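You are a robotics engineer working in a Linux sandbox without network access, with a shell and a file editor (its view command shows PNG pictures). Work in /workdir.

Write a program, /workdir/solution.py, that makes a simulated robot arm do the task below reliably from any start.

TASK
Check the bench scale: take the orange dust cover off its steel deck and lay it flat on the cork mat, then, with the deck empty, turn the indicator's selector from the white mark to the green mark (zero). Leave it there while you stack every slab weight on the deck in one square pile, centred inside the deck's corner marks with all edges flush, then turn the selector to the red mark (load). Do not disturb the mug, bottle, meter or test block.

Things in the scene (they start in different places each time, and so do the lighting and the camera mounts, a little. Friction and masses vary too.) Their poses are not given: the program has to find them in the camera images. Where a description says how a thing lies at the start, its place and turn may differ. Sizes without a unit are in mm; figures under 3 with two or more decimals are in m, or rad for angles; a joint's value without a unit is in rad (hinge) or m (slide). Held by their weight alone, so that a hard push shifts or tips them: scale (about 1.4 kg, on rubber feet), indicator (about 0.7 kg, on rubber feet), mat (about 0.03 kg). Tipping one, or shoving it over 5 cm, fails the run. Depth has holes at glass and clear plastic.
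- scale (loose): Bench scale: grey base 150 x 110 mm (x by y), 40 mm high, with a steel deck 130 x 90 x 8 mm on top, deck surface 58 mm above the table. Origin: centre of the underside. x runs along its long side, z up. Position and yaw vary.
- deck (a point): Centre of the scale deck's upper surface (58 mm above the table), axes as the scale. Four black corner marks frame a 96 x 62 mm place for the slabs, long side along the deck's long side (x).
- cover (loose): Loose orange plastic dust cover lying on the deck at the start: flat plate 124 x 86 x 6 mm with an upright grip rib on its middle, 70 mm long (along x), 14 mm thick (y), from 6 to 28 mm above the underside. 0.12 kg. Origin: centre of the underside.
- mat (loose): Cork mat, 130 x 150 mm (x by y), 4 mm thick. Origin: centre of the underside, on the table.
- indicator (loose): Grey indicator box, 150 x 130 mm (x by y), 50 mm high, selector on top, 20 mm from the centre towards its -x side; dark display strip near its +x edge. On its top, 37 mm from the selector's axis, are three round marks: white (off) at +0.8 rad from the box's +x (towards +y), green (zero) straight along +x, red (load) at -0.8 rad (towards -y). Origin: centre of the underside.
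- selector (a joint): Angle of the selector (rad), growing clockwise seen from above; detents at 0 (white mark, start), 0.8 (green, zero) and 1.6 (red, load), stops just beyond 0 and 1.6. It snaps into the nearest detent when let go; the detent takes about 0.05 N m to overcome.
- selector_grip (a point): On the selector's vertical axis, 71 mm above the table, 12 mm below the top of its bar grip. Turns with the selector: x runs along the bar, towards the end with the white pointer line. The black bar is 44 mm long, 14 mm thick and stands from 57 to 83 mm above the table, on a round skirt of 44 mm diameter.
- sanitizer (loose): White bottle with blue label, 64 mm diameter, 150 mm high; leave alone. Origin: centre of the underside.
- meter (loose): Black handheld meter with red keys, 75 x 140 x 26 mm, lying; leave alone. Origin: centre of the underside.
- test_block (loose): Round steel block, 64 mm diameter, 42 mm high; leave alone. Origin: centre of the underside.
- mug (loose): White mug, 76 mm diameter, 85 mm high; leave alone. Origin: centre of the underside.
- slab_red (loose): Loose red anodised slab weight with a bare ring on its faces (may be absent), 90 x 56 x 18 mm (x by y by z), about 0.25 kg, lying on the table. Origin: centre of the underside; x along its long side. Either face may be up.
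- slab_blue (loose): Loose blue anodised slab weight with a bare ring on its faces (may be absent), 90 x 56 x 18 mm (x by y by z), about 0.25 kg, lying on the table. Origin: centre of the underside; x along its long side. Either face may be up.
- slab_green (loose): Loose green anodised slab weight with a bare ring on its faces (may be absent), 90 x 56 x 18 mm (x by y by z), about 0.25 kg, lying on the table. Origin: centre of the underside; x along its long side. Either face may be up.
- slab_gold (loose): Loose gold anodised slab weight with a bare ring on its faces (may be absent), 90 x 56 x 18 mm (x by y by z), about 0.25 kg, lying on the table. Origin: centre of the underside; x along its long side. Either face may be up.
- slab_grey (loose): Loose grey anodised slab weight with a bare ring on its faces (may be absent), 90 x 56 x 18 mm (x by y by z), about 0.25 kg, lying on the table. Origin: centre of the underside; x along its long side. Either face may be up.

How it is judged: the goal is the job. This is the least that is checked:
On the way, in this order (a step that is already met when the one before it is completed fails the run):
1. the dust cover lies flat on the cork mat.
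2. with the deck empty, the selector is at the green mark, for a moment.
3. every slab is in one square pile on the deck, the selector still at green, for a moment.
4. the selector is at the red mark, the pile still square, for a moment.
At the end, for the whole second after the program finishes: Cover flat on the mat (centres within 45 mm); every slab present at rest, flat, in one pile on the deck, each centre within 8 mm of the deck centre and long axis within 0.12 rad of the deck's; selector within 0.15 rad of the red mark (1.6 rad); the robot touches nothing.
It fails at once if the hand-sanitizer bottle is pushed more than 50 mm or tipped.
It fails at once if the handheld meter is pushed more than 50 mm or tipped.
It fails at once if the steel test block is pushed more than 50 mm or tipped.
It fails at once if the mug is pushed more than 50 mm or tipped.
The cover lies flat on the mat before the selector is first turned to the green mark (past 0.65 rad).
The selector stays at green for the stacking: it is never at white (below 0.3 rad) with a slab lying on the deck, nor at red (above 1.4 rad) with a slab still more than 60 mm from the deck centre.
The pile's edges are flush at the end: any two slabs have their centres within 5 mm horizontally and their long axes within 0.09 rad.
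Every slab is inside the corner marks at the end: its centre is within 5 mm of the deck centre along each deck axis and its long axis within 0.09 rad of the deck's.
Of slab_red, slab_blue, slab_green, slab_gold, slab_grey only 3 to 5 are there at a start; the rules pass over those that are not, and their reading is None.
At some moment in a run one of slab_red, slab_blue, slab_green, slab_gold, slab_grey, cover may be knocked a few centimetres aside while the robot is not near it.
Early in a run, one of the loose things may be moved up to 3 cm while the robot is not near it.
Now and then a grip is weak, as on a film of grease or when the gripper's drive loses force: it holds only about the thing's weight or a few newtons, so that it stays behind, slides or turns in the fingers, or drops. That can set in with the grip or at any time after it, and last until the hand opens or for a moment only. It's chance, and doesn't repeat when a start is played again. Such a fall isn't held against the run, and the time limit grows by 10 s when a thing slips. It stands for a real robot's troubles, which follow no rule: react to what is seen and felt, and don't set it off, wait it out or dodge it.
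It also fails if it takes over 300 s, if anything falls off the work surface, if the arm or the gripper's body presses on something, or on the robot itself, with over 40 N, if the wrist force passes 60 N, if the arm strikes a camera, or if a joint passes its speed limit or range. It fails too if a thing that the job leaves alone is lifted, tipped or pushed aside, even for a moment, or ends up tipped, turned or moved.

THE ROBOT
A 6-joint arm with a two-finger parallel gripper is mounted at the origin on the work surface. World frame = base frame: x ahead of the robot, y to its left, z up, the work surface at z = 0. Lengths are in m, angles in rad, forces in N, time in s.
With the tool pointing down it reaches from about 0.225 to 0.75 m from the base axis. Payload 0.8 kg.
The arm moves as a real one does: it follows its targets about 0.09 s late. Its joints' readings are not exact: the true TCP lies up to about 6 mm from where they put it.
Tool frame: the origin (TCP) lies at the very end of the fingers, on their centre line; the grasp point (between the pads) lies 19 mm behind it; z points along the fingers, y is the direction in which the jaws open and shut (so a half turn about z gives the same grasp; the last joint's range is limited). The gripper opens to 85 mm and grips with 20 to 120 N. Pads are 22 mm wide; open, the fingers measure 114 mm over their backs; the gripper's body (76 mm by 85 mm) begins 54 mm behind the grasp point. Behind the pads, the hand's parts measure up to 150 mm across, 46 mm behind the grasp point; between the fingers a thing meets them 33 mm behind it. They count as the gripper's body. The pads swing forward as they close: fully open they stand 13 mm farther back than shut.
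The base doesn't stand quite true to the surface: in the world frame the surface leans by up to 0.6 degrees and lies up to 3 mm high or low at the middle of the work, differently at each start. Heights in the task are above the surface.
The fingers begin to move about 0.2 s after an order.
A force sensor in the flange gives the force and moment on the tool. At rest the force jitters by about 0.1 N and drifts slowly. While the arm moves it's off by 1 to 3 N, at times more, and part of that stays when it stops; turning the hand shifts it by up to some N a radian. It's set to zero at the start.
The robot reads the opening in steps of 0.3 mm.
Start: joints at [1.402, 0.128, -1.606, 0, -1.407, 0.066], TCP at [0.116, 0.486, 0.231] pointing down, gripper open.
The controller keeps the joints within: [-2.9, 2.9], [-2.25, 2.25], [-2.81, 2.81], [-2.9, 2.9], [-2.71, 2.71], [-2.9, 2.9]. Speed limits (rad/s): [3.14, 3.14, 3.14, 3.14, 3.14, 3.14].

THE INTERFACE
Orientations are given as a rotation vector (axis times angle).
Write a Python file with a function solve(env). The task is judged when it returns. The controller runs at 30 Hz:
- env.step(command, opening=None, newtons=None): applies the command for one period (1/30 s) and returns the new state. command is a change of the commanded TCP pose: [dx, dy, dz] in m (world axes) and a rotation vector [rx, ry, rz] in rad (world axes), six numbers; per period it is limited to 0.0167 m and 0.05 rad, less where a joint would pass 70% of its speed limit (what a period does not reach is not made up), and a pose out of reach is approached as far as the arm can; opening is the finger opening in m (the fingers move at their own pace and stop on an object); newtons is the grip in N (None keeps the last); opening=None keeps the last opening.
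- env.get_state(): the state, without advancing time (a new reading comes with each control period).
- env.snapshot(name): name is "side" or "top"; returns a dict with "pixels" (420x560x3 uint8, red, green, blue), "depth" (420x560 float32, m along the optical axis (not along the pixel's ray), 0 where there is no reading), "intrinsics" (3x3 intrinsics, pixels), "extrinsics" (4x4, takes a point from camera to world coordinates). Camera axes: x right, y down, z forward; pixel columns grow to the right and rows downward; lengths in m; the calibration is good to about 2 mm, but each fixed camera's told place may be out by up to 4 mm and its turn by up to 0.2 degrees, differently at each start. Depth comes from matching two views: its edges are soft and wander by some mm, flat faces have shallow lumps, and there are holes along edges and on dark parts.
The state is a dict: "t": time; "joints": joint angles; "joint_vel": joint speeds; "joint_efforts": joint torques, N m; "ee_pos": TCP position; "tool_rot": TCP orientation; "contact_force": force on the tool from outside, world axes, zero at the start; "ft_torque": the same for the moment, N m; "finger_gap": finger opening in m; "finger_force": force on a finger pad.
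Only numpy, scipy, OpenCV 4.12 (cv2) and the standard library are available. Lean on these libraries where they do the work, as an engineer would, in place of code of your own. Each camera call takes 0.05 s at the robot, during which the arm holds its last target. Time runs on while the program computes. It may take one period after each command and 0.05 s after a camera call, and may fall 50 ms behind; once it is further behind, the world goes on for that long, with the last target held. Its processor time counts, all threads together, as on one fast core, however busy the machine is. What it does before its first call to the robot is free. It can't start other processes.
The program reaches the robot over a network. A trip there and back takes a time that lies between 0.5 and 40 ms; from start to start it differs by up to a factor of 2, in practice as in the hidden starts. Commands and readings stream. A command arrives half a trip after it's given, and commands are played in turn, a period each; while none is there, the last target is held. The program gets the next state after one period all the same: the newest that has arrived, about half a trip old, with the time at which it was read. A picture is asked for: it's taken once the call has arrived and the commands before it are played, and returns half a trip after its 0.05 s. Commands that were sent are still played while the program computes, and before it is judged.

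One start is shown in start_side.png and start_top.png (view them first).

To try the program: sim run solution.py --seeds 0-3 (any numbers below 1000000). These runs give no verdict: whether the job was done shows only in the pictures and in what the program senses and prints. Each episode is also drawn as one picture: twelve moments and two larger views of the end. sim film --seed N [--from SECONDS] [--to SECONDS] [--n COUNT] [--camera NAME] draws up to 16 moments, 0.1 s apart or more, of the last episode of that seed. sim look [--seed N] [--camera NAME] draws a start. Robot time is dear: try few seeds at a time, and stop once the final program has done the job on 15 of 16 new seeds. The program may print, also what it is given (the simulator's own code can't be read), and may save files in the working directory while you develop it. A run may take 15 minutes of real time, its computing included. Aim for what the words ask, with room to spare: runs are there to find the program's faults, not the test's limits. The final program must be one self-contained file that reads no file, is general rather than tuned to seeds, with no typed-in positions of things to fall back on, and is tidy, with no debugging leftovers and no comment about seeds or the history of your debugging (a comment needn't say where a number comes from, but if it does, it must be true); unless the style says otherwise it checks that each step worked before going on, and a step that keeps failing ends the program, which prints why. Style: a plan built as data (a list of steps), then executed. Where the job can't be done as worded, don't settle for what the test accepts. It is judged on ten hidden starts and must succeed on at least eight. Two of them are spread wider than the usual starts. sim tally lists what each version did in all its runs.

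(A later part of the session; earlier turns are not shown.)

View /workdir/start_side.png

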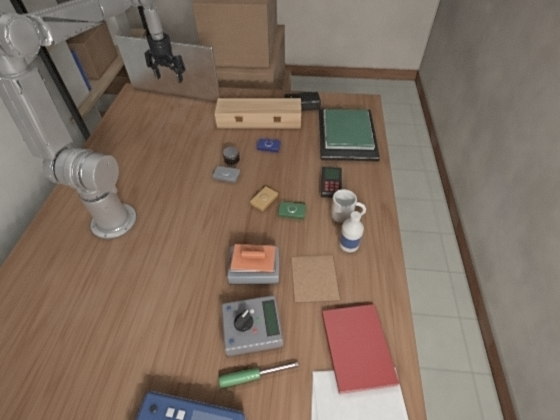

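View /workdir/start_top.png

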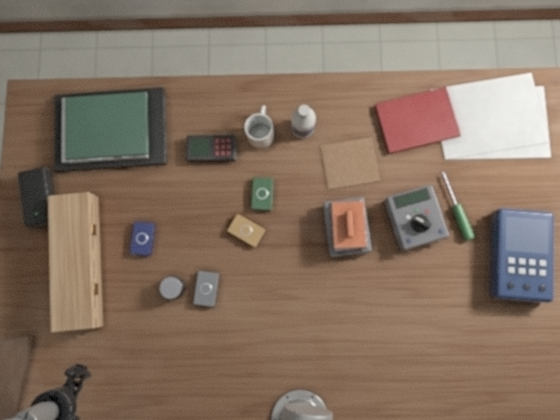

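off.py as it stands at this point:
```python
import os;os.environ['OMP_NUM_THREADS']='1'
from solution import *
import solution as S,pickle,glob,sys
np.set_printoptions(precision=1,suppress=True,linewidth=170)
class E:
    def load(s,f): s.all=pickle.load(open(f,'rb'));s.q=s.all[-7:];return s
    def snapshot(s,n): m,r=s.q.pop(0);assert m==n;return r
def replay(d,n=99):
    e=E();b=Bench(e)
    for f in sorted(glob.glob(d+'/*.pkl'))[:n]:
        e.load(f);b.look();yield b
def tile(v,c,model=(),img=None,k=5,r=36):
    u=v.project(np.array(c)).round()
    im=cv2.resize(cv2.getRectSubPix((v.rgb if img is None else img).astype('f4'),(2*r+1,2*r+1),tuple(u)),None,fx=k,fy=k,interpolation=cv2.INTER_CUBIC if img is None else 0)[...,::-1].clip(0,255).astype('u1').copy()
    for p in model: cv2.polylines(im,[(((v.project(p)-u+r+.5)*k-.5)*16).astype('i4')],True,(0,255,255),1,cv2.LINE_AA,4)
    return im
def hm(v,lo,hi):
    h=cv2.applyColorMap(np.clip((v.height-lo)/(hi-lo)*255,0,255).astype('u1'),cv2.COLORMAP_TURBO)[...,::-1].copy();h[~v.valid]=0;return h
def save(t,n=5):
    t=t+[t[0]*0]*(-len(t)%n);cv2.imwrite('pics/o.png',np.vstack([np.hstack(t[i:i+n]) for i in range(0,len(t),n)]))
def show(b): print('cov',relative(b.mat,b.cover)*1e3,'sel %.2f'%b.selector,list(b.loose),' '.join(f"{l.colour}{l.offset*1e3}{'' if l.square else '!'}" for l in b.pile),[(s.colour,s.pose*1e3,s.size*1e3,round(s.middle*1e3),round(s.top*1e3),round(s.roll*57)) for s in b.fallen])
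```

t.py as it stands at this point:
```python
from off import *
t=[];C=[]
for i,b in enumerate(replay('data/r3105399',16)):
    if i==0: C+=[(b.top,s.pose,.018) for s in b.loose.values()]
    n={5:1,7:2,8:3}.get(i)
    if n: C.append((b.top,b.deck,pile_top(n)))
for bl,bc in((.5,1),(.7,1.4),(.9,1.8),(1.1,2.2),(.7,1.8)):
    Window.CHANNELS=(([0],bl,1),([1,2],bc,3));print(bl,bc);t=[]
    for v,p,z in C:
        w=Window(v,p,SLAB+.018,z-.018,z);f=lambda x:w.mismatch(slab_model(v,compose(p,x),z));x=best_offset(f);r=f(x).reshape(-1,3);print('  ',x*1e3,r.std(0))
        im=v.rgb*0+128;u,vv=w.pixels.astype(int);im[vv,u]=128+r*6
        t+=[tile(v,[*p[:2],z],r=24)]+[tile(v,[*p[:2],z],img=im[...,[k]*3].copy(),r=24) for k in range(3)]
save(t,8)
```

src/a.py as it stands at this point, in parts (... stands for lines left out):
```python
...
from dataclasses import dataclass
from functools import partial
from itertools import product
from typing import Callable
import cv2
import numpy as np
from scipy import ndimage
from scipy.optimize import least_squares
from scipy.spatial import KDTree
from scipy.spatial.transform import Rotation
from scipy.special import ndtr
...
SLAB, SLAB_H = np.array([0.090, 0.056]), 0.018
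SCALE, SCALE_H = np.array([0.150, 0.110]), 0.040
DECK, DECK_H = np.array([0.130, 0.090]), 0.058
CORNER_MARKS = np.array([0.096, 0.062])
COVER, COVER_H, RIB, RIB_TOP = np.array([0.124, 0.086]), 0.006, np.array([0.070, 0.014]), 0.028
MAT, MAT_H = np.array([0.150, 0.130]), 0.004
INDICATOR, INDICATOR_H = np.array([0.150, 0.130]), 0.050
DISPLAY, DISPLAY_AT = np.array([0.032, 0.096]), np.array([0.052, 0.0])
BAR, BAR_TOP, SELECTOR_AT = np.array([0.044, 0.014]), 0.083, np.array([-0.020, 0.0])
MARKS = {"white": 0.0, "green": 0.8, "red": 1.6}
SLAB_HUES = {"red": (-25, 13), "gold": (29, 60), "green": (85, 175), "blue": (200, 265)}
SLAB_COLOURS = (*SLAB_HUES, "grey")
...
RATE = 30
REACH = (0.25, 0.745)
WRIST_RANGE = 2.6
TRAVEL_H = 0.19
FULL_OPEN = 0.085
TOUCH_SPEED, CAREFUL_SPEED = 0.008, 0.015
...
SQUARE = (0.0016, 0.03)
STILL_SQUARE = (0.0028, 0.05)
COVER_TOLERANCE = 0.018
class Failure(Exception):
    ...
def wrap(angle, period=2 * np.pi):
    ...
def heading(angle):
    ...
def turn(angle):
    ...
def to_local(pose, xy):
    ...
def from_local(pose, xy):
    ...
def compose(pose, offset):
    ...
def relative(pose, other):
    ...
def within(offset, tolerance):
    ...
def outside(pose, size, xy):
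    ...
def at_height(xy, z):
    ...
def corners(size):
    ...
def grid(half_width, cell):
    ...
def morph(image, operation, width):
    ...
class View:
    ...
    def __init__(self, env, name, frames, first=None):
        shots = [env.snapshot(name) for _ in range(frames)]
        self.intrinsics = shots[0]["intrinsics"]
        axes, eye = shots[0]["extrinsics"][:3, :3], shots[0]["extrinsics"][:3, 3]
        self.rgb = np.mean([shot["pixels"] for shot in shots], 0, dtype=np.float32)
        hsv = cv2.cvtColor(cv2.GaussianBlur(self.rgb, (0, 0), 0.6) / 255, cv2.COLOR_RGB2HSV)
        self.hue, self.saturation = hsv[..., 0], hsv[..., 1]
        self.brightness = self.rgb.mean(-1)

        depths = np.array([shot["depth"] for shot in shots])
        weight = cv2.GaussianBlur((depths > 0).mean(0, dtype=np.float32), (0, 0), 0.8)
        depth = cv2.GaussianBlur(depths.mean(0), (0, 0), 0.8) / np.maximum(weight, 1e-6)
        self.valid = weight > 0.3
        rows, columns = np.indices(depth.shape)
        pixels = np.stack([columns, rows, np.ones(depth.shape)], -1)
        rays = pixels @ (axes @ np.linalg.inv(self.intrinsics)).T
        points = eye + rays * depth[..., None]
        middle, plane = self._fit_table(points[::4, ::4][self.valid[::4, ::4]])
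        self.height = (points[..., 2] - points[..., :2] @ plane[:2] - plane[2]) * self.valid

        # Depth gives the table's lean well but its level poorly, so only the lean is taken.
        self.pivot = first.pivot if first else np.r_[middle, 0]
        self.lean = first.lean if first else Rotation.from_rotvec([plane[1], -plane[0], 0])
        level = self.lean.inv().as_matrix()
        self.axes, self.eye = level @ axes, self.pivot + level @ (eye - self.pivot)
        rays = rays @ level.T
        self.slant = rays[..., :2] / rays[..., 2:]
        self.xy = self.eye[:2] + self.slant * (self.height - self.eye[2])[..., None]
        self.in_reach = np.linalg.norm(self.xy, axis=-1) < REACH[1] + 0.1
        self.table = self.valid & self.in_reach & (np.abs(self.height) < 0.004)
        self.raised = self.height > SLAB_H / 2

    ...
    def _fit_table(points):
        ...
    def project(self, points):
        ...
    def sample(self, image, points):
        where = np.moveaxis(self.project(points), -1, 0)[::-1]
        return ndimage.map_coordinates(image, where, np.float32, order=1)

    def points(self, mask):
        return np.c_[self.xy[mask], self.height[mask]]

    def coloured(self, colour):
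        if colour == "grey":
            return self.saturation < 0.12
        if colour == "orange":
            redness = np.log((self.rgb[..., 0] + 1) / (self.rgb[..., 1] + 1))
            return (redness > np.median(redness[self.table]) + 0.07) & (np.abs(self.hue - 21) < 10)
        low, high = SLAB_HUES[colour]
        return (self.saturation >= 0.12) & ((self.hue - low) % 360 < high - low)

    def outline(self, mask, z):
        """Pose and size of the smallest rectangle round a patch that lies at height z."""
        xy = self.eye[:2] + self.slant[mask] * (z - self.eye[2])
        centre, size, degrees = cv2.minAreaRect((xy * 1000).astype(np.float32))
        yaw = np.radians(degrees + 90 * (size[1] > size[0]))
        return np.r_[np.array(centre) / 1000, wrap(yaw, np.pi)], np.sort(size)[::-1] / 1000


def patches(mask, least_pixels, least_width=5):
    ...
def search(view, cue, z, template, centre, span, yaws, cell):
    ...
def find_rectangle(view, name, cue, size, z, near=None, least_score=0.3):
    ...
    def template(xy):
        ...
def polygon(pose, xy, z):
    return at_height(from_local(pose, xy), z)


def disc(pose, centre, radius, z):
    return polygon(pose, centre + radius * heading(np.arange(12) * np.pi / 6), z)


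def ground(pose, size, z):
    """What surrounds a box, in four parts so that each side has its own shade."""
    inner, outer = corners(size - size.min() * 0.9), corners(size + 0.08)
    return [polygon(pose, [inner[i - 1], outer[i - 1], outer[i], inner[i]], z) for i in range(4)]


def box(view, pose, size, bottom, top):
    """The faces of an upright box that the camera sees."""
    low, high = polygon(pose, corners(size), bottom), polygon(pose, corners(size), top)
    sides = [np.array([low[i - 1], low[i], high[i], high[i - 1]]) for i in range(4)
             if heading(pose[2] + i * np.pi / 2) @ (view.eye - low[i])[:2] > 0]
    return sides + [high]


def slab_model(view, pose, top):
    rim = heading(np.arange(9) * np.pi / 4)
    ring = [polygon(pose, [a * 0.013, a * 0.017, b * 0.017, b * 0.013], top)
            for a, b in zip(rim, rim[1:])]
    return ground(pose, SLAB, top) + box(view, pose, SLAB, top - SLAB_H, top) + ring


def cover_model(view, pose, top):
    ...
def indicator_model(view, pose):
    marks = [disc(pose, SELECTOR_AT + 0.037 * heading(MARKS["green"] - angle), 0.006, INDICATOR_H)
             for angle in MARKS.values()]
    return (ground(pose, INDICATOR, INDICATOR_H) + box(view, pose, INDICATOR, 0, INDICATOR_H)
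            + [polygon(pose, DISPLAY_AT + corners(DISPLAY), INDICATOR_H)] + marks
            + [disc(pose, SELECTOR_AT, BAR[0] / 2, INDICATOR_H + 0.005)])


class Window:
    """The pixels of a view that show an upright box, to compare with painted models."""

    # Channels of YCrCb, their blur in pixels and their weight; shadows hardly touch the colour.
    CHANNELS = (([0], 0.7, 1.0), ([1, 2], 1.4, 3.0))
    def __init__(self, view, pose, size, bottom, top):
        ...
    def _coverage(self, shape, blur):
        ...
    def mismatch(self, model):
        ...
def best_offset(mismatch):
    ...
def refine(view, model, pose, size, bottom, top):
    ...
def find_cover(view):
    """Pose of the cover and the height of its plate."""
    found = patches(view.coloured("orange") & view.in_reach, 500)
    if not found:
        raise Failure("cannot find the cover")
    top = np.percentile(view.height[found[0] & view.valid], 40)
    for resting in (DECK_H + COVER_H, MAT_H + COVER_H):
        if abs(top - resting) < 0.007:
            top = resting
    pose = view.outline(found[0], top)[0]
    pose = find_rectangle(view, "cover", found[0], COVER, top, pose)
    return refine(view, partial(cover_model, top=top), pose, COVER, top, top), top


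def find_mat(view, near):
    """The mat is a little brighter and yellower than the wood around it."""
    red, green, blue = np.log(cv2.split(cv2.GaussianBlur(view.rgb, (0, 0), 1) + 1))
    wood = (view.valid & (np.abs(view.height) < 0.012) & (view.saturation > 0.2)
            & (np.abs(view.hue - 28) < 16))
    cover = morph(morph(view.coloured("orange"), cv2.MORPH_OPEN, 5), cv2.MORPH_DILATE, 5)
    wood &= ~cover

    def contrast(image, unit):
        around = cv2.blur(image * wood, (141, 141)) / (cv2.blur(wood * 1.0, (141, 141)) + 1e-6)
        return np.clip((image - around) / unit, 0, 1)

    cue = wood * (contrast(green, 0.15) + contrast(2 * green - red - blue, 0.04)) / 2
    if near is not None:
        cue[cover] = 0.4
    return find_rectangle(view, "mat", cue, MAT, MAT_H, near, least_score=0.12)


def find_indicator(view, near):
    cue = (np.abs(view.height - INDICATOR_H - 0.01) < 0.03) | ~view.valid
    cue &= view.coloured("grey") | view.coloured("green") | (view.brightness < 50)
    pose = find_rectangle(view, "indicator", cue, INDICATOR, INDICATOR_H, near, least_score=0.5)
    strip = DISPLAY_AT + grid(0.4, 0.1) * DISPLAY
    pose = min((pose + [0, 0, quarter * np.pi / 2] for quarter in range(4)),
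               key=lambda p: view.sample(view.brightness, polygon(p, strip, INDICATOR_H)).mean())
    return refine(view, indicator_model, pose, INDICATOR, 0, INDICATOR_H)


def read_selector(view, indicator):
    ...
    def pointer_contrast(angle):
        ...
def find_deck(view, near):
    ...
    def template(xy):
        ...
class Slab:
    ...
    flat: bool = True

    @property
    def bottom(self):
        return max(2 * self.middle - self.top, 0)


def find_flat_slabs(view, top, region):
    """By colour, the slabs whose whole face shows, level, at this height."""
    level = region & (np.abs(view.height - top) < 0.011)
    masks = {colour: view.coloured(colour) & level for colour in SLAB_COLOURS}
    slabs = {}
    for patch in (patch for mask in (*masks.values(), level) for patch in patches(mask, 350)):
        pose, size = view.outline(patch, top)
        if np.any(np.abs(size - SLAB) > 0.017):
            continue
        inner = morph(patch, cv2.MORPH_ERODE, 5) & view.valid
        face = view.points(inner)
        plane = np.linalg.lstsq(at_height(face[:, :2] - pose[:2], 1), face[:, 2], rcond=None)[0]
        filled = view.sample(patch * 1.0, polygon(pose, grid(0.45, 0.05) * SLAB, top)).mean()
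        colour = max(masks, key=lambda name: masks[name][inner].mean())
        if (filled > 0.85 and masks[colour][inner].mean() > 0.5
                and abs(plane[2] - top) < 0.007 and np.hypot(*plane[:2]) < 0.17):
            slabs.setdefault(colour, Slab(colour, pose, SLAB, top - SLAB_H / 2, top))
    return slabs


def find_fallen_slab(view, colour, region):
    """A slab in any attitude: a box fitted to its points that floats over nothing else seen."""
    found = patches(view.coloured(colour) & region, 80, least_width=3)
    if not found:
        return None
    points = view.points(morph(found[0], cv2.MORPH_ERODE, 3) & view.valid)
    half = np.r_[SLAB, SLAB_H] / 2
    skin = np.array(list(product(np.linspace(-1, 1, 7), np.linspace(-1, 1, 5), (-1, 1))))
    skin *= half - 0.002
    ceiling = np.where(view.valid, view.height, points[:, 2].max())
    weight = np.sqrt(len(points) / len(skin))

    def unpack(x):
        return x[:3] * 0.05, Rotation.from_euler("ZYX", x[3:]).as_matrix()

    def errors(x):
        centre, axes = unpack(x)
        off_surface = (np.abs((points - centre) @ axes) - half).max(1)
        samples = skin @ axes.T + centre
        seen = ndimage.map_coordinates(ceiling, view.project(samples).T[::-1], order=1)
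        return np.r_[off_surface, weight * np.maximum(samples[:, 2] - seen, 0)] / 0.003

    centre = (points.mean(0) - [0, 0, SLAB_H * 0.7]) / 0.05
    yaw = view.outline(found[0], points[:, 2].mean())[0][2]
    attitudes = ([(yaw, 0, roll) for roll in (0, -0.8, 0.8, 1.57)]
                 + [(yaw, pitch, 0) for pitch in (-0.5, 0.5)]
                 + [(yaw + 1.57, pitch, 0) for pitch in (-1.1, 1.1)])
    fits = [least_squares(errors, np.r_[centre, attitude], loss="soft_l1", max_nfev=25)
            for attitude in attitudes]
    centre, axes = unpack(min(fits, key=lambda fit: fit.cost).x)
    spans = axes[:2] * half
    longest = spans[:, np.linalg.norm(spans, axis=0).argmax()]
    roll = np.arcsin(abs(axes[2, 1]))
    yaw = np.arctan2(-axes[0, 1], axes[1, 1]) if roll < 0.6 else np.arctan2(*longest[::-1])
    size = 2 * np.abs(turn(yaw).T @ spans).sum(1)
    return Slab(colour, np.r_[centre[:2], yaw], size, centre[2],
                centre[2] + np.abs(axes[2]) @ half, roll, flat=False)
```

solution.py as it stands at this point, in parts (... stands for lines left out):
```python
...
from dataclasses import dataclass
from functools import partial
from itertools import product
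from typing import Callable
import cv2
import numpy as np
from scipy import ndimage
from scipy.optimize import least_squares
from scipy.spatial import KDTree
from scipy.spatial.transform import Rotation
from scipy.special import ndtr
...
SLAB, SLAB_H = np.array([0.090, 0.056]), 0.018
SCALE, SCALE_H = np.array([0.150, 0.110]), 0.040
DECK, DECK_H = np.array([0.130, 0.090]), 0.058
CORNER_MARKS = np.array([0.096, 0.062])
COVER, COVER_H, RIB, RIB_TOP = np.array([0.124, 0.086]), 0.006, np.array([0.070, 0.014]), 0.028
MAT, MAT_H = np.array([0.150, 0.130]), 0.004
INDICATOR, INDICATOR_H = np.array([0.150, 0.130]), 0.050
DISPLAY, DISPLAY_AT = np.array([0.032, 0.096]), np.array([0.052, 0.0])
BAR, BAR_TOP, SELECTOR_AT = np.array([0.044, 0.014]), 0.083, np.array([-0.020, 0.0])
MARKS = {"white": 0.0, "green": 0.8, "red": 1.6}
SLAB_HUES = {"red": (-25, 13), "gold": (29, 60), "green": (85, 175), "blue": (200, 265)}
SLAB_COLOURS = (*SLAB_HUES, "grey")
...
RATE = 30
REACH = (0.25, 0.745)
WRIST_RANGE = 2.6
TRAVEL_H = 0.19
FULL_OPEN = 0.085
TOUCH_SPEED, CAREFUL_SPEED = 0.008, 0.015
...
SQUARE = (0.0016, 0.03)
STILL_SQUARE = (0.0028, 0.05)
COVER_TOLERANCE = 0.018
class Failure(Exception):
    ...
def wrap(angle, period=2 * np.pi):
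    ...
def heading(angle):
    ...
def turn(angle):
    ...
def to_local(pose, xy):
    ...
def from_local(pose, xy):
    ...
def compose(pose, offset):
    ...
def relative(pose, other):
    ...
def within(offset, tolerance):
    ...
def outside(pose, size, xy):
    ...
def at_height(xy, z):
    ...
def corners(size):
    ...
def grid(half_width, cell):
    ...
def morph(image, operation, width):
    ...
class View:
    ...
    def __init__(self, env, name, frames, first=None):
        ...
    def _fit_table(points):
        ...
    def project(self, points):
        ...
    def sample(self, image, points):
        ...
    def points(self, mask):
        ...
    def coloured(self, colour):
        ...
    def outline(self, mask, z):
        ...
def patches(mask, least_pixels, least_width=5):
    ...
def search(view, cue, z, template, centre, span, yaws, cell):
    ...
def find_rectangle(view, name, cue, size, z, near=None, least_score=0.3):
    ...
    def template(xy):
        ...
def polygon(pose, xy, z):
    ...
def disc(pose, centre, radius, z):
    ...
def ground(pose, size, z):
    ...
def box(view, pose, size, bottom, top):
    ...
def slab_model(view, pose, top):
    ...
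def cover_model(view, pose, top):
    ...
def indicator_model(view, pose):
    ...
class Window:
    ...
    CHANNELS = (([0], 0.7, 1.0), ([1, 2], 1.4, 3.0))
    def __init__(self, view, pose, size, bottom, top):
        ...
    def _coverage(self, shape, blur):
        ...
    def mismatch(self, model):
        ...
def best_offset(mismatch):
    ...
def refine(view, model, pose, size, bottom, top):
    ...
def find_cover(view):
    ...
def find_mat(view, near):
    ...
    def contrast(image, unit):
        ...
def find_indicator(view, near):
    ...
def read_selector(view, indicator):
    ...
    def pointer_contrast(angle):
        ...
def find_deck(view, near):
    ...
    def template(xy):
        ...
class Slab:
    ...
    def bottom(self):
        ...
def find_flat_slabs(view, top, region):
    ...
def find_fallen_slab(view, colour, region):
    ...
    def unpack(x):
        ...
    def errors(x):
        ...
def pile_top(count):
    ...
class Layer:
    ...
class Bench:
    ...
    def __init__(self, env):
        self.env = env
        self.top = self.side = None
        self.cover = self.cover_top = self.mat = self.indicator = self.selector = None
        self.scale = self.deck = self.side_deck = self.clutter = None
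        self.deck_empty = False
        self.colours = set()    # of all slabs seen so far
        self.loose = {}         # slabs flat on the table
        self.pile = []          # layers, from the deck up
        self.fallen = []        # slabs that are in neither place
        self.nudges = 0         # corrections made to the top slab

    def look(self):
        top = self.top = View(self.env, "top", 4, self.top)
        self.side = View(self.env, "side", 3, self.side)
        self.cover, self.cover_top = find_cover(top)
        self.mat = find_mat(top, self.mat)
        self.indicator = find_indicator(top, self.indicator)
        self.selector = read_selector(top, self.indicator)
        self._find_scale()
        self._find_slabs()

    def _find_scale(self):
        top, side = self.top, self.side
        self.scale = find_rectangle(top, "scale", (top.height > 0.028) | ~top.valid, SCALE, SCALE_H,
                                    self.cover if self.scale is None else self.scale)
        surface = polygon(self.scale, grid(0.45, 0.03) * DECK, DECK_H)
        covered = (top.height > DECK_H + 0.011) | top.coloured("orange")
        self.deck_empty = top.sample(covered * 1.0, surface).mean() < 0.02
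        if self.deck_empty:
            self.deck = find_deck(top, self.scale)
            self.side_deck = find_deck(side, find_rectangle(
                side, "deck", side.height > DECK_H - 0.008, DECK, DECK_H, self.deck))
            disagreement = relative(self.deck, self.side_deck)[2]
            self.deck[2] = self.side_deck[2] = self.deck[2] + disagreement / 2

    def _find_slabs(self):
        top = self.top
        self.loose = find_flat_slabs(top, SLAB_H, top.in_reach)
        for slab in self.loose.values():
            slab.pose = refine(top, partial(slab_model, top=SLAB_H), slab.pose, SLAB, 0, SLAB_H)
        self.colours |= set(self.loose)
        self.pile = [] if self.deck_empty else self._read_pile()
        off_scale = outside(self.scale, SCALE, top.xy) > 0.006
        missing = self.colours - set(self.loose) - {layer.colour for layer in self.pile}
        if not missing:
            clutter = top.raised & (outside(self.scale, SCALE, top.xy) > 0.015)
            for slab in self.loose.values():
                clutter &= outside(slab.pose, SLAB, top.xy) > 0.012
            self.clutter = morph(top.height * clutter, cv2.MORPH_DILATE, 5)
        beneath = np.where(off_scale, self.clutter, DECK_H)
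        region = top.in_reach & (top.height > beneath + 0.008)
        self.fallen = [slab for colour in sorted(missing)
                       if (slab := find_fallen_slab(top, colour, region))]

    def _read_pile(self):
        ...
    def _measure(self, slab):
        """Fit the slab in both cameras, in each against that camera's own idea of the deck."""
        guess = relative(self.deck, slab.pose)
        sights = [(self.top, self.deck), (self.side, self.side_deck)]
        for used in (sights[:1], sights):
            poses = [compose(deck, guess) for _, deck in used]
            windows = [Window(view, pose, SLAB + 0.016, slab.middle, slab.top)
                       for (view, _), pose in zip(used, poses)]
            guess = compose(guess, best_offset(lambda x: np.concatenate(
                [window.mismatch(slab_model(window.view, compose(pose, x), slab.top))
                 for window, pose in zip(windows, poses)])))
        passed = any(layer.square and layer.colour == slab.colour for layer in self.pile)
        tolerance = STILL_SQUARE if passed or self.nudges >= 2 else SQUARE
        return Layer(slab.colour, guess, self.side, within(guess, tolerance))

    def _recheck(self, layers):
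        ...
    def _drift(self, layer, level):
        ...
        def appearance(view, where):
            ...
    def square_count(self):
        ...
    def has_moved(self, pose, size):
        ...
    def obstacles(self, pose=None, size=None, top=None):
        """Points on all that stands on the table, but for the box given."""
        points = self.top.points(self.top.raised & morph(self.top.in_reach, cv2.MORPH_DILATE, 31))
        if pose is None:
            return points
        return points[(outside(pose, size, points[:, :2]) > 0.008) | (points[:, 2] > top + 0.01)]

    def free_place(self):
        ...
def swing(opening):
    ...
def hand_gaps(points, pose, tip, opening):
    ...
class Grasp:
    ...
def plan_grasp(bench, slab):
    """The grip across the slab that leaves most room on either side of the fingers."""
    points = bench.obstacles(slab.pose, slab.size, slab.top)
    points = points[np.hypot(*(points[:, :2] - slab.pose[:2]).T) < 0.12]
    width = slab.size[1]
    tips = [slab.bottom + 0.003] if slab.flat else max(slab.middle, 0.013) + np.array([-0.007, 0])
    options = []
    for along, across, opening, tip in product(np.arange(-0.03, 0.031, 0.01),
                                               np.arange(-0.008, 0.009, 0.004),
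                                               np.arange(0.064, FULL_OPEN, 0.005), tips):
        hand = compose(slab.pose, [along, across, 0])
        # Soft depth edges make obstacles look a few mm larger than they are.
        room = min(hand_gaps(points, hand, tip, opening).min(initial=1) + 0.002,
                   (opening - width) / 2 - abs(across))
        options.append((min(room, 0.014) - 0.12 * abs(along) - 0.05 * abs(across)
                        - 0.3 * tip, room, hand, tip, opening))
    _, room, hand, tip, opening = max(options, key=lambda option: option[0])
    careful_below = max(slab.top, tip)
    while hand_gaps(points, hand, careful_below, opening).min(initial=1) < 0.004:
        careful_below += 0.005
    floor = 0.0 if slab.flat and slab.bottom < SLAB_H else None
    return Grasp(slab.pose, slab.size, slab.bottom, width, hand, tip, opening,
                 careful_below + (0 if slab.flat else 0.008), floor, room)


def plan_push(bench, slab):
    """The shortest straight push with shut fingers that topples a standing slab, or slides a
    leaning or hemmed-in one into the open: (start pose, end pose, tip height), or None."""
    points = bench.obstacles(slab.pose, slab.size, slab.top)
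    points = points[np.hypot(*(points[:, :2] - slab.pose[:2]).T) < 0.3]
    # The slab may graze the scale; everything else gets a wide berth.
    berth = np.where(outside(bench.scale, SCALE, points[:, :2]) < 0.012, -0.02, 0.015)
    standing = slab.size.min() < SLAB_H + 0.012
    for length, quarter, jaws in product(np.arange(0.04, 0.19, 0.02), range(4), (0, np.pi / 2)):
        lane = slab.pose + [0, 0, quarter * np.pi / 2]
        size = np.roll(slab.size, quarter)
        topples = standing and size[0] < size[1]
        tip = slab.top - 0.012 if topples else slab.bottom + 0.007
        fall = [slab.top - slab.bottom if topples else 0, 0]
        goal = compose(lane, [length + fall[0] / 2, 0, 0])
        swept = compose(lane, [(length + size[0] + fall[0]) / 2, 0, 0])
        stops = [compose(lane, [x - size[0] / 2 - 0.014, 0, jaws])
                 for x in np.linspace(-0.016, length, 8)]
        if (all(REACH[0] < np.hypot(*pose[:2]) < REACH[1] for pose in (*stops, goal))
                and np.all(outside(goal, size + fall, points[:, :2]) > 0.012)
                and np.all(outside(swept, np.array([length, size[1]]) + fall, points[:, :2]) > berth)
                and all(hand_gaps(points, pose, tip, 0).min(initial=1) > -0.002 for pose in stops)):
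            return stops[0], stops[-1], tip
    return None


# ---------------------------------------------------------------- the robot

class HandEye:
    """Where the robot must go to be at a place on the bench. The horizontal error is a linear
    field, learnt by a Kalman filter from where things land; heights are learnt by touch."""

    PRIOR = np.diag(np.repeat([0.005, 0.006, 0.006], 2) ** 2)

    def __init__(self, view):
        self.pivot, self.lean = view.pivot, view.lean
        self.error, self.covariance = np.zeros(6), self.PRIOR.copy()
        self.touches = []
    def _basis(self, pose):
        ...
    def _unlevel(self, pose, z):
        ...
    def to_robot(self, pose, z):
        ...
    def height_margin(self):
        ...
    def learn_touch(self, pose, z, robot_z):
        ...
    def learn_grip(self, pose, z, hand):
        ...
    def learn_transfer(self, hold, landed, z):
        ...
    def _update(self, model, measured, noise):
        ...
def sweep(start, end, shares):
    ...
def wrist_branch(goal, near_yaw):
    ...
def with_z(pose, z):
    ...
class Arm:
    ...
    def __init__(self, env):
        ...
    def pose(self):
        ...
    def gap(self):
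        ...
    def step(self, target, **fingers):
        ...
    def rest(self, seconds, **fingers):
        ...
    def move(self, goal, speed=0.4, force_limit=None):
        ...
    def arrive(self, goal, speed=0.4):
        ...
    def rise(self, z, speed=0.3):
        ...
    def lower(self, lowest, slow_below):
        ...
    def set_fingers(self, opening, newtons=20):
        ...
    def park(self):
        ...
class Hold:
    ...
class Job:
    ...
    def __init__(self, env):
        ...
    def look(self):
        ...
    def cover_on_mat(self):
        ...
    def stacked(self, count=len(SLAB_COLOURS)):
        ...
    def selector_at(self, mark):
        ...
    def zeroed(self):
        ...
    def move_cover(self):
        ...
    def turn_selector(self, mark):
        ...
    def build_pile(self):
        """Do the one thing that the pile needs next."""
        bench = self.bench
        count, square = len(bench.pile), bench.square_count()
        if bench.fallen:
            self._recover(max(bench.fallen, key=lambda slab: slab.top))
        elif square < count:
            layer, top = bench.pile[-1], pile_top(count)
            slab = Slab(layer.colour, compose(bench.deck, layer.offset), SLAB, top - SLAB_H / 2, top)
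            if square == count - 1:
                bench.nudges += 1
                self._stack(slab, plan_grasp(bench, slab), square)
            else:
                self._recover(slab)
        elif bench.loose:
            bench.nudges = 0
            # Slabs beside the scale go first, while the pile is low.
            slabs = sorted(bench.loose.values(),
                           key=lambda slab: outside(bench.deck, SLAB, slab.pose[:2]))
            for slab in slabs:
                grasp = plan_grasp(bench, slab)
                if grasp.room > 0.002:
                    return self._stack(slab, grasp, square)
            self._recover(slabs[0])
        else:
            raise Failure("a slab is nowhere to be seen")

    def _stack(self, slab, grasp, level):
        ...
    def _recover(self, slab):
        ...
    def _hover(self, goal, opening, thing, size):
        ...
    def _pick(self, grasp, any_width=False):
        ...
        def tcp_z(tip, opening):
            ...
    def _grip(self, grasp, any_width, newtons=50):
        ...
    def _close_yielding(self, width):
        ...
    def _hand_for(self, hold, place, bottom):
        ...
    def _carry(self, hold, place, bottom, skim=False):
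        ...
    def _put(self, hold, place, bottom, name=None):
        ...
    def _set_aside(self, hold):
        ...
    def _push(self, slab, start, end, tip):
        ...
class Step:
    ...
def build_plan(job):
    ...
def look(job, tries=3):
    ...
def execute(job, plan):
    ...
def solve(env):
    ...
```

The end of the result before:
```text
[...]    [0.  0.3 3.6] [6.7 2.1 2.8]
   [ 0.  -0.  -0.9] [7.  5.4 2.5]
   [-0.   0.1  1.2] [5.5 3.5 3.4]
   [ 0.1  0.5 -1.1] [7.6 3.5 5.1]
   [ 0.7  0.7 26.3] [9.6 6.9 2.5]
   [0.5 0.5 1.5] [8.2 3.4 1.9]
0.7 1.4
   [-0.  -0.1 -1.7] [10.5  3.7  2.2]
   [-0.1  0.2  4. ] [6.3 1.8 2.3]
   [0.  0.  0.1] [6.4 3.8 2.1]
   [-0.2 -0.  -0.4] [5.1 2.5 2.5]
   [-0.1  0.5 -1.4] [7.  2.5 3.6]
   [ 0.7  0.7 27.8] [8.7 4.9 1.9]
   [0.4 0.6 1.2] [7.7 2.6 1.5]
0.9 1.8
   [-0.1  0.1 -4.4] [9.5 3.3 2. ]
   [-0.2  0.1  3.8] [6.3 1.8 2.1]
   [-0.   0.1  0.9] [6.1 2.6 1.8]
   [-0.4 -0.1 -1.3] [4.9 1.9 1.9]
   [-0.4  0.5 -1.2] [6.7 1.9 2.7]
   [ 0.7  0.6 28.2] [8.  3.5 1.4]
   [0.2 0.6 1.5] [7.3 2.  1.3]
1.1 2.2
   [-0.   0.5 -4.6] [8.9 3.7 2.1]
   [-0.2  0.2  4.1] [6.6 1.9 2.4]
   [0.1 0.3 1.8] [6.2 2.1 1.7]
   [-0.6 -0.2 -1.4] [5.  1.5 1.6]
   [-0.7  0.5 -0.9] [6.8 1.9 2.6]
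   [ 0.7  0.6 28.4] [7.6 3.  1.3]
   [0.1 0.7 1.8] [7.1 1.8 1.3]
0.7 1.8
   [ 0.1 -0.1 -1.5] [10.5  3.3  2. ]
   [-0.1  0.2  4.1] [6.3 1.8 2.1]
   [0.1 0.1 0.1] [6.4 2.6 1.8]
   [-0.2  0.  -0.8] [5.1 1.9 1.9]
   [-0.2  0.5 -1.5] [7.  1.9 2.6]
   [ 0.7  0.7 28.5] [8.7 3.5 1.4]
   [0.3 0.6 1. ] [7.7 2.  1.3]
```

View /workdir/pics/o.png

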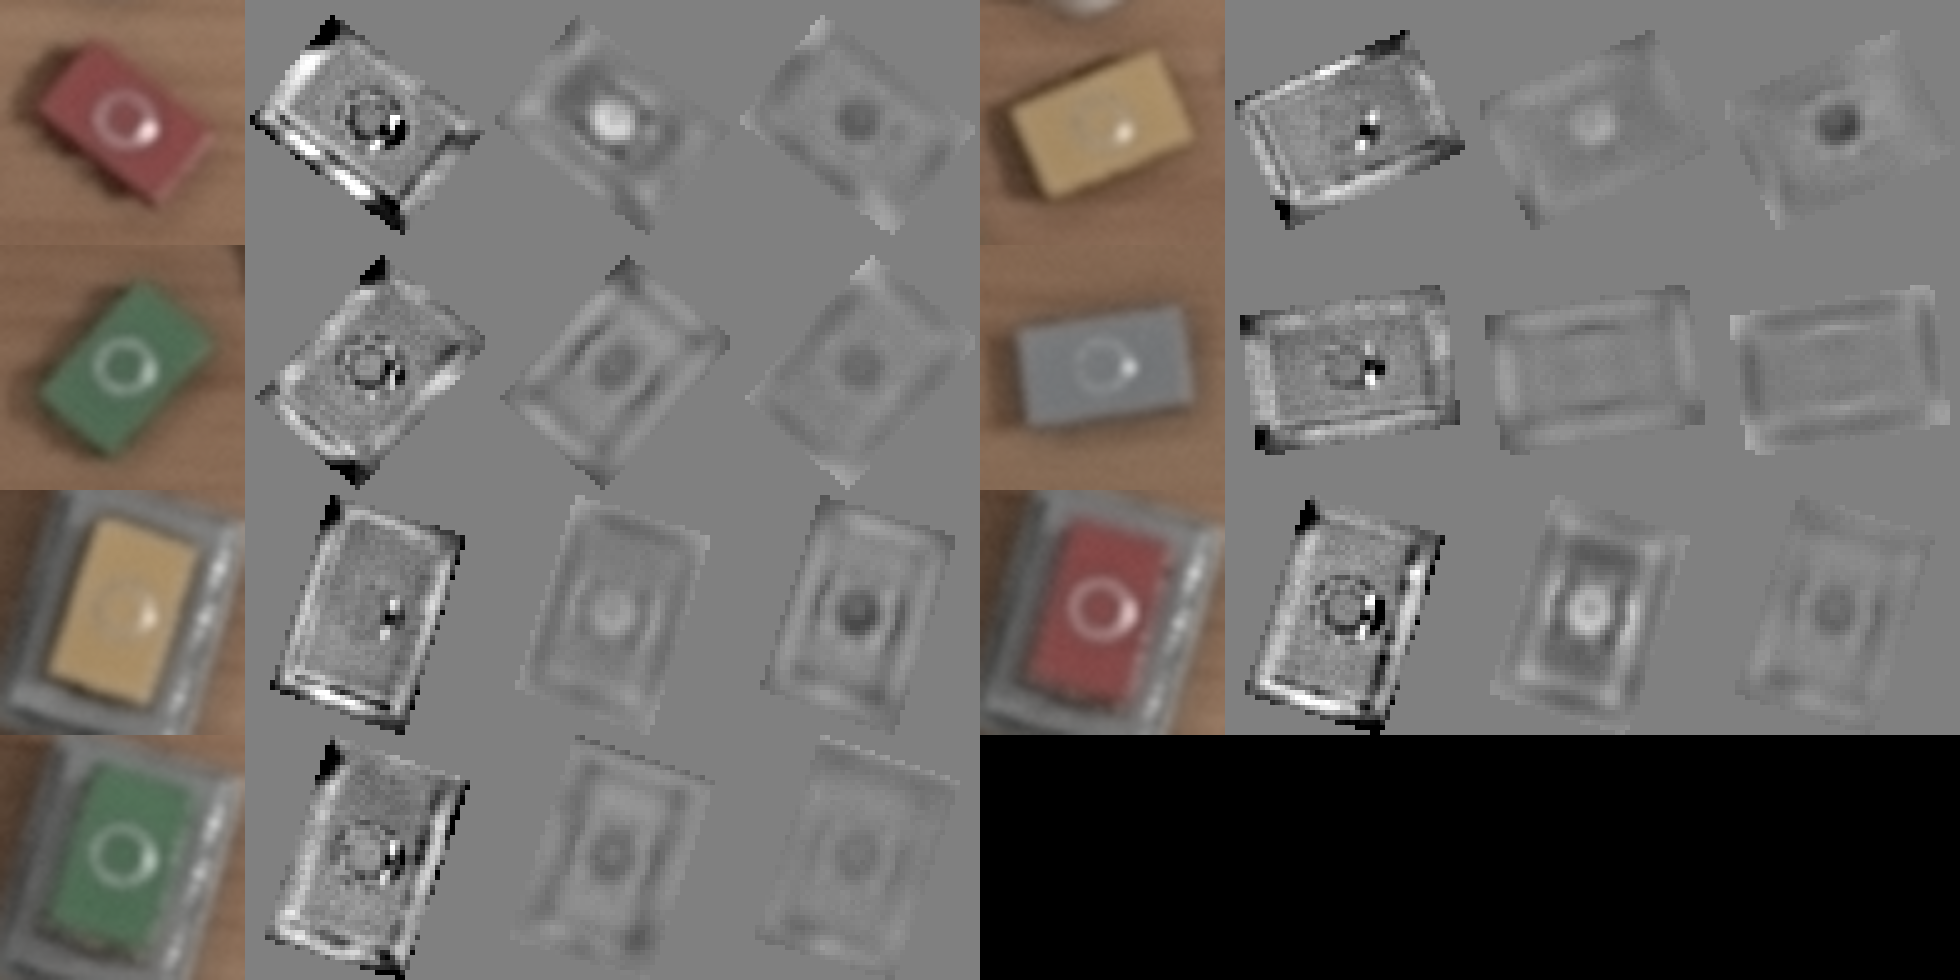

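```bash
cd /workdir; cat > ed.py <<'E'
class F:
    def __init__(s,p): s.p=p;s.s=open(p).read()
    def __enter__(s): return s
    def __exit__(s,*a):
        if not a[0]: open(s.p,'w').write(s.s)
    def r(s,a,b): assert s.s.count(a)==1,(s.s.count(a),a);s.s=s.s.replace(a,b)
    def cut(s,a,b,new): i=s.s.index(a);j=s.s.index(b,i);s.s=s.s[:i]+new+s.s[j:]
E
python3 - <<'E'
from ed import F
with F('src/a.py') as f:
    f.r("(([0], 0.7, 1.0), ([1, 2], 1.4, 3.0))","(([0], 0.8, 1.0), ([1, 2], 2.0, 4.0))")
    f.cut('def ground','def box','''def ground(pose, size, z):
    """What surrounds a box, in parts so that each side and corner has its own shade."""
    tiles = []
    for side in map(np.array, product((-1, 0, 1), repeat=2)):
        if side.any():
            tile = corners(np.where(side, 0.04, size))
            tiles.append(polygon(pose, tile + side * (size + 0.04) / 2, z))
    return tiles


''')
    f.cut('    rim = heading','    return ground(pose, SLAB','''    piece = corners(np.array([0.004, 0.008])) + [0.015, 0]
    ring = [polygon(pose + [0, 0, i * np.pi / 6], piece, top) for i in range(12)]
''')
    f.r("        self.raised = self.height > SLAB_H / 2\n","        self.raised = self.height > 0.011\n")
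    f.r('''    def coloured(''','''    def solid_points(self):
        """Points on all that stands on the table, with the soft depth edges made into steps."""
        high = morph(self.height, cv2.MORPH_DILATE, 7)
        low = morph(np.where(self.valid, self.height, high), cv2.MORPH_ERODE, 7)
        height = np.where(self.height > (high + low) / 2, high, low)
        mask = self.raised & (height > 0.012) & morph(self.in_reach, cv2.MORPH_DILATE, 31)
        return np.c_[self._xy_at(mask, height[mask, None]), height[mask]]

    def _xy_at(self, mask, z):
        return self.eye[:2] + self.slant[mask] * (z - self.eye[2])

    def coloured(''')
    f.r('''        xy = self.eye[:2] + self.slant[mask] * (z - self.eye[2])
        centre, size, degrees = cv2.minAreaRect((xy * 1000)''','''        centre, size, degrees = cv2.minAreaRect((self._xy_at(mask, z) * 1000)''')
    f.r("abs(top - resting) < 0.007","abs(top - resting) < 0.009")
    f.r('''def find_mat(view, near):
    """The mat is a little brighter and yellower than the wood around it."""''','''def cork_cue(view, earlier):
    """The mat is a little brighter and yellower than the wood around it. Where the cover hides
    the table, the earlier cue stands."""''')
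    f.r("unit, 0, 1)","unit, 0, 2)")
    f.cut('''    if near is not None:
        cue[cover]''','def find_indicator','''    return cue if earlier is None else np.where(cover, earlier, cue)


''')
    f.r("cv2.MORPH_OPEN, 5), cv2.MORPH_DILATE, 5)","cv2.MORPH_OPEN, 5), cv2.MORPH_DILATE, 7)")
    f.r("(np.abs(view.height) < 0.012)","(np.abs(view.height) < 0.014)")
    f.cut('def find_flat_slabs','    spans = axes','''def find_flat_slabs(view, top, region):
    """By colour, the slabs whose whole face shows, level, at this height."""
    level = region & (np.abs(view.height - top) < 0.011)
    masks = {colour: view.coloured(colour) & level for colour in SLAB_COLOURS}
    # Depth rounds off the top of a pile, which makes it look smaller.
    smallest = SLAB - (0.017 if top < DECK_H else 0.028)
    slabs = {}
    for patch in (patch for mask in (*masks.values(), level) for patch in patches(mask, 280)):
        pose, size = view.outline(patch, top)
        if np.any(size < smallest) or np.any(size > SLAB + 0.019):
            continue
        inner = morph(patch, cv2.MORPH_ERODE, 5) & view.valid
        face = view.points(inner)
        plane = np.linalg.lstsq(at_height(face[:, :2] - pose[:2], 1), face[:, 2], rcond=None)[0]
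        filled = view.sample(patch * 1.0, polygon(pose, grid(0.5, 0.05) * smallest, top)).mean()
        colour = max(masks, key=lambda name: masks[name][inner].mean())
        darkest, usual = np.percentile(view.brightness[inner], [8, 55])
        plain = darkest > 0.75 * usual and usual > 0.5 * np.median(view.brightness[view.table])
        if (plain and filled > 0.9 and masks[colour][inner].mean() > 0.5
                and abs(plane[2] - top) < 0.008 and np.hypot(*plane[:2]) < 0.22):
            slabs.setdefault(colour, Slab(colour, pose, SLAB, top - SLAB_H / 2, top))
    return slabs


def find_fallen_slab(view, colour, region):
    """A slab in any attitude: a box fitted to its outline and to the depth inside that."""
    coloured = view.coloured(colour)
    found = patches(coloured & region, 100, least_width=4)
    if not found:
        return None
    patch = found[0]
    if colour != "grey":
        patch = patches(coloured & morph(patch, cv2.MORPH_DILATE, 13), 100, least_width=4)[0]
    inset = ndimage.distance_transform_edt(patch) * view.valid
    points = view.points(inset >= min(4, inset.max() - 1))
    directions = heading(np.arange(16) * np.pi / 8).T
    extents = (np.argwhere(patch)[:, ::-1] @ directions).max(0) + 0.5
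    half = np.r_[SLAB, SLAB_H] / 2
    vertices = np.array(list(product((-1, 1), repeat=3))) * half

    def unpack(x):
        return x[:3] * 0.05, Rotation.from_euler("ZYX", x[3:]).as_matrix()

    def errors(x):
        centre, axes = unpack(x)
        facing = np.sign((view.eye - centre) @ axes)
        off_surface = ((points - centre) @ axes * facing - half).max(1)
        placed = vertices @ axes.T + centre
        return np.r_[off_surface / 0.003 * np.sqrt(20 / len(points)),
                     (view.project(placed) @ directions).max(0) - extents,
                     min(placed[:, 2].min(), 0) / 0.001]

    centre = (points.mean(0) - [0, 0, SLAB_H * 0.7]) / 0.05
    yaw = view.outline(patch, points[:, 2].mean())[0][2]
    attitudes = ([(yaw, 0, roll) for roll in (0, -0.8, 0.8, 1.57)]
                 + [(yaw, pitch, 0) for pitch in (-0.5, 0.5)]
                 + [(yaw + 1.57, pitch, 0) for pitch in (-1.1, 1.1)])
    fits = [least_squares(errors, np.r_[centre, attitude], loss="soft_l1", max_nfev=30)
            for attitude in attitudes]
    centre, axes = unpack(min(fits, key=lambda fit: fit.cost).x)
''')
with F('src/b.py') as f:
    f.r("self.side_deck = self.clutter = None","self.side_deck = self.clutter = self.cork = None")
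    f.r("        self.mat = find_mat(top, self.mat)\n","""        self.cork = cork_cue(top, self.cork)
        self.mat = find_rectangle(top, "mat", self.cork, MAT, MAT_H, self.mat, least_score=0.15)
""")
    f.r("DECK_H + 0.011) |","DECK_H + 0.012) |");f.r(".mean() < 0.02",".mean() < 0.05")
    f.r("beneath + 0.008","beneath + 0.011")
    f.cut('        """Fit the slab in both','        passed =','''        pose = slab.pose
        for _ in range(2):
            pose = refine(self.top, partial(slab_model, top=slab.top), pose, SLAB,
                          slab.middle, slab.top)
        offset = relative(self.deck, pose)
''')
    f.r("Layer(slab.colour, guess, self.side, within(guess, tolerance))","Layer(slab.colour, offset, self.side, within(offset, tolerance))")
    f.r("self.top.points(self.top.raised & morph(self.top.in_reach, cv2.MORPH_DILATE, 31))","self.top.solid_points()")
    f.r('''    points = points[np.hypot(*(points[:, :2] - slab.pose[:2]).T) < 0.12]
    width = slab.size[1]
    tips = [slab.bottom + 0.003] if slab.flat else max(slab.middle, 0.013) + np.array([-0.007, 0])
''','''    points = points[np.hypot(*(points[:, :2] - slab.pose[:2]).T) < 0.12]
    width, lowest = slab.size[1], slab.bottom + 0.003
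    if outside(bench.deck, DECK, slab.pose[:2]) < 0:
        points = points[points[:, 2] > max(slab.bottom, DECK_H) + 0.011]
        if not slab.flat:
            beneath = len(bench.pile) if slab.middle > pile_top(len(bench.pile)) else 0
            lowest = max(lowest, pile_top(beneath) + 0.003)
    tips = [lowest] if slab.flat else np.maximum(slab.middle + np.array([-0.006, 0.002]), lowest)
''')
    f.r('''        # Soft depth edges make obstacles look a few mm larger than they are.
''','');f.r(".min(initial=1) + 0.002,",".min(initial=1),")
    f.r("opening).min(initial=1) < 0.004","opening).min(initial=1) < 0.008")
    f.r("[0.005, 0.006, 0.006]","[0.007, 0.006, 0.006]")
    f.r('''            for slab in slabs:
                grasp =''','''            # Grey shows least against the deck, so another slab should be the one to learn from.
            slabs[:2] = sorted(slabs[:2], key=lambda slab: slab.colour == "grey")
            for slab in slabs:
                grasp =''')
E
sh mk; cat > t.py <<'E'
from off import *
_d=Bench._drift
def d(*a): r=_d(*a);print('d',r*1e3,end=' ');return r
Bench._drift=d
for p in sys.argv[1:]:
  for i,b in enumerate(replay(p)):
    print(i,end=' ');show(b)
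    if i==1:
        for s in b.loose.values():
            g=plan_grasp(b,s);f=find_fallen_slab(b.top,s.colour,b.top.raised&(outside(s.pose,SLAB,b.top.xy)<.01));print('   ',s.colour,relative(g.thing,g.hand)*1e3,g.opening,g.room,relative(s.pose,f.pose)*1e3,f.size*1e3,f.middle,f.roll)
E
python3 t.py data/r3154309 data/r3105399
```

```text
0 cov [ -355.1  -131.5 -1263.8] sel -0.02 ['red', 'gold', 'green', 'blue', 'grey']  []
1 cov [-13.1  -5.   -6.6] sel -0.02 ['red', 'gold', 'green', 'blue', 'grey']  []
    red [10. -8.  0.] 0.07900000000000001 0.0012768428748423932 [ -2.   -2.4 -35.3] [90.2 56. ] 0.007709729122639061 8.923434420267223e-08
    gold [0. 0. 0.] 0.08400000000000002 0.014000000000000009 [ -1.9   2.  -15.1] [90.1 56. ] 0.008688299518958952 4.9683115312376006e-08
    green [ 0. -8.  0.] 0.07900000000000001 0.0035000000000000066 [ 1.2 -3.7  1.2] [90.1 57. ] 0.011279209459632684 0.06149697718546658
    blue [0. 0. 0.] 0.08400000000000002 0.014000000000000009 [-3.   1.7 57.3] [90.  57.3] 0.008852039017397546 0.08472872486459121
    grey [0. 0. 0.] 0.08400000000000002 0.014000000000000009 [ -2.4  -0.2 189.8] [90.4 56. ] 0.009609828837822099 0.0012156868612728626
2 cov [   6.   -19.2 1566.7] sel -0.02 ['red', 'gold', 'green', 'blue', 'grey']  []
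3 cov [ -22.6   -3.5 1567.9] sel -0.02 ['red', 'gold', 'green', 'blue', 'grey']  []
4 cov [  19.4   -1.2 1569.6] sel -0.02 ['red', 'gold', 'green', 'blue', 'grey']  []
5 cov [  -18.4    -1.5 -1493.5] sel -0.02 ['red', 'gold', 'green', 'blue', 'grey']  []
6 cov [  23.4    4.2 1496.8] sel -0.02 ['red', 'gold', 'green', 'blue', 'grey']  []
0 cov [ 210.2   40.8 1403.3] sel 0.06 ['red', 'gold', 'green', 'grey']  []
1 cov [ 8.1 -6.8 -4.8] sel 0.06 ['red', 'gold', 'green', 'grey']  []
    red [0. 0. 0.] 0.08400000000000002 0.014000000000000009 [-3.4 -0.4 -1.2] [90.4 56. ] 0.009751529965945402 4.793392501135407e-07
    gold [-30.  -4.   0.] 0.08400000000000002 0.008150597021486444 [  2.3  -1.4 -80.5] [90.  56.1] 0.006685926406768178 0.004843872309618493
    green [0. 0. 0.] 0.08400000000000002 0.014000000000000009 [  0.   -3.5 -56.2] [90.1 57.6] 0.012384276700638283 0.10535768664414395
    grey [0. 0. 0.] 0.08400000000000002 0.014000000000000009 [   5.1    0.2 -124.2] [91.5 56. ] 0.010063432980108318 1.0623127475600811e-07
2 cov [ 8.1 -6.8 -4.2] sel 0.86 ['red', 'gold', 'green', 'grey']  []
3 cov [39.6 24.8 78.3] sel 0.86 ['red', 'green', 'grey'] gold[ 2.4  2.  12.2]! []
4 cov [-2.5 -1.4 -7.6] sel 0.86 ['red', 'green', 'grey'] gold[ 2.4  2.  11.8]! []
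5 cov [-2.4 -1.4 -7.9] sel 0.86 ['red', 'green', 'grey'] gold[-0.   0.5 -2.4] []
d [0. 0.] 6 cov [-2.4 -1.4 -7.8] sel 0.86 ['green', 'grey'] gold[-0.   0.5 -2.4] red[-2.5  1.2  2. ]! []
d [0. 0.] 7 cov [-2.5 -1.4 -7.9] sel 0.86 ['green', 'grey'] gold[-0.   0.5 -2.4] red[ 0.8  0.5 29.1] []
d [0. 0.] d [0. 0.] 8 cov [-2.4 -1.4 -7. ] sel 0.86 ['grey'] gold[-0.   0.5 -2.4] red[ 0.8  0.5 29.1] green[0.4 0.7 1.1] []
9 cov [-2.4 -1.4 -7.9] sel 0.86 ['grey'] gold[-0.   0.5 -2.1] [('green', array([ 566.6,  142.4, -363.2]), array([91.5, 57.6]), 26, 42, 3)]
10 cov [-2.5 -1.4 -7.8] sel 0.86 ['red', 'green', 'grey'] gold[-0.   0.5 -2.7] []
d [0. 0.] 11 cov [-2.4 -1.4 -8. ] sel 0.86 ['green', 'grey'] gold[-0.   0.5 -2.7] red[  0.5   0.5 -17.9] []
d [0. 0.] 12 cov [-2.4 -1.4 -7.5] sel 0.86 ['green', 'grey'] gold[-0.   0.5 -2.7] red[ 0.5  0.5 10.8] []
d [0. 0.] d [0. 0.] 13 cov [-2.4 -1.4 -7.9] sel 0.86 ['grey'] gold[-0.   0.5 -2.7] red[ 0.5  0.5 10.8] green[ -0.5   0.5 -84. ]! []
d [0. 0.] 14 cov [-2.5 -1.4 -7.6] sel 0.86 ['green', 'grey'] gold[-0.   0.5 -2.7] red[ 0.5  2.  12.7] []
d [0. 0.] d [0. 0.] 15 cov [-2.5 -1.4 -7.9] sel 0.86 ['grey'] gold[-0.   0.5 -2.7] red[ 0.5  2.  12.7] green[ 0.7  0.6 -3. ] []
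16 cov [-2.5 -1.4 -8.1] sel 0.86 ['grey'] gold[-0.   0.5 -2.1] [('green', array([ 565.8,  142.6, -351.4]), array([91.4, 56.4]), 26, 40, 1)]
```

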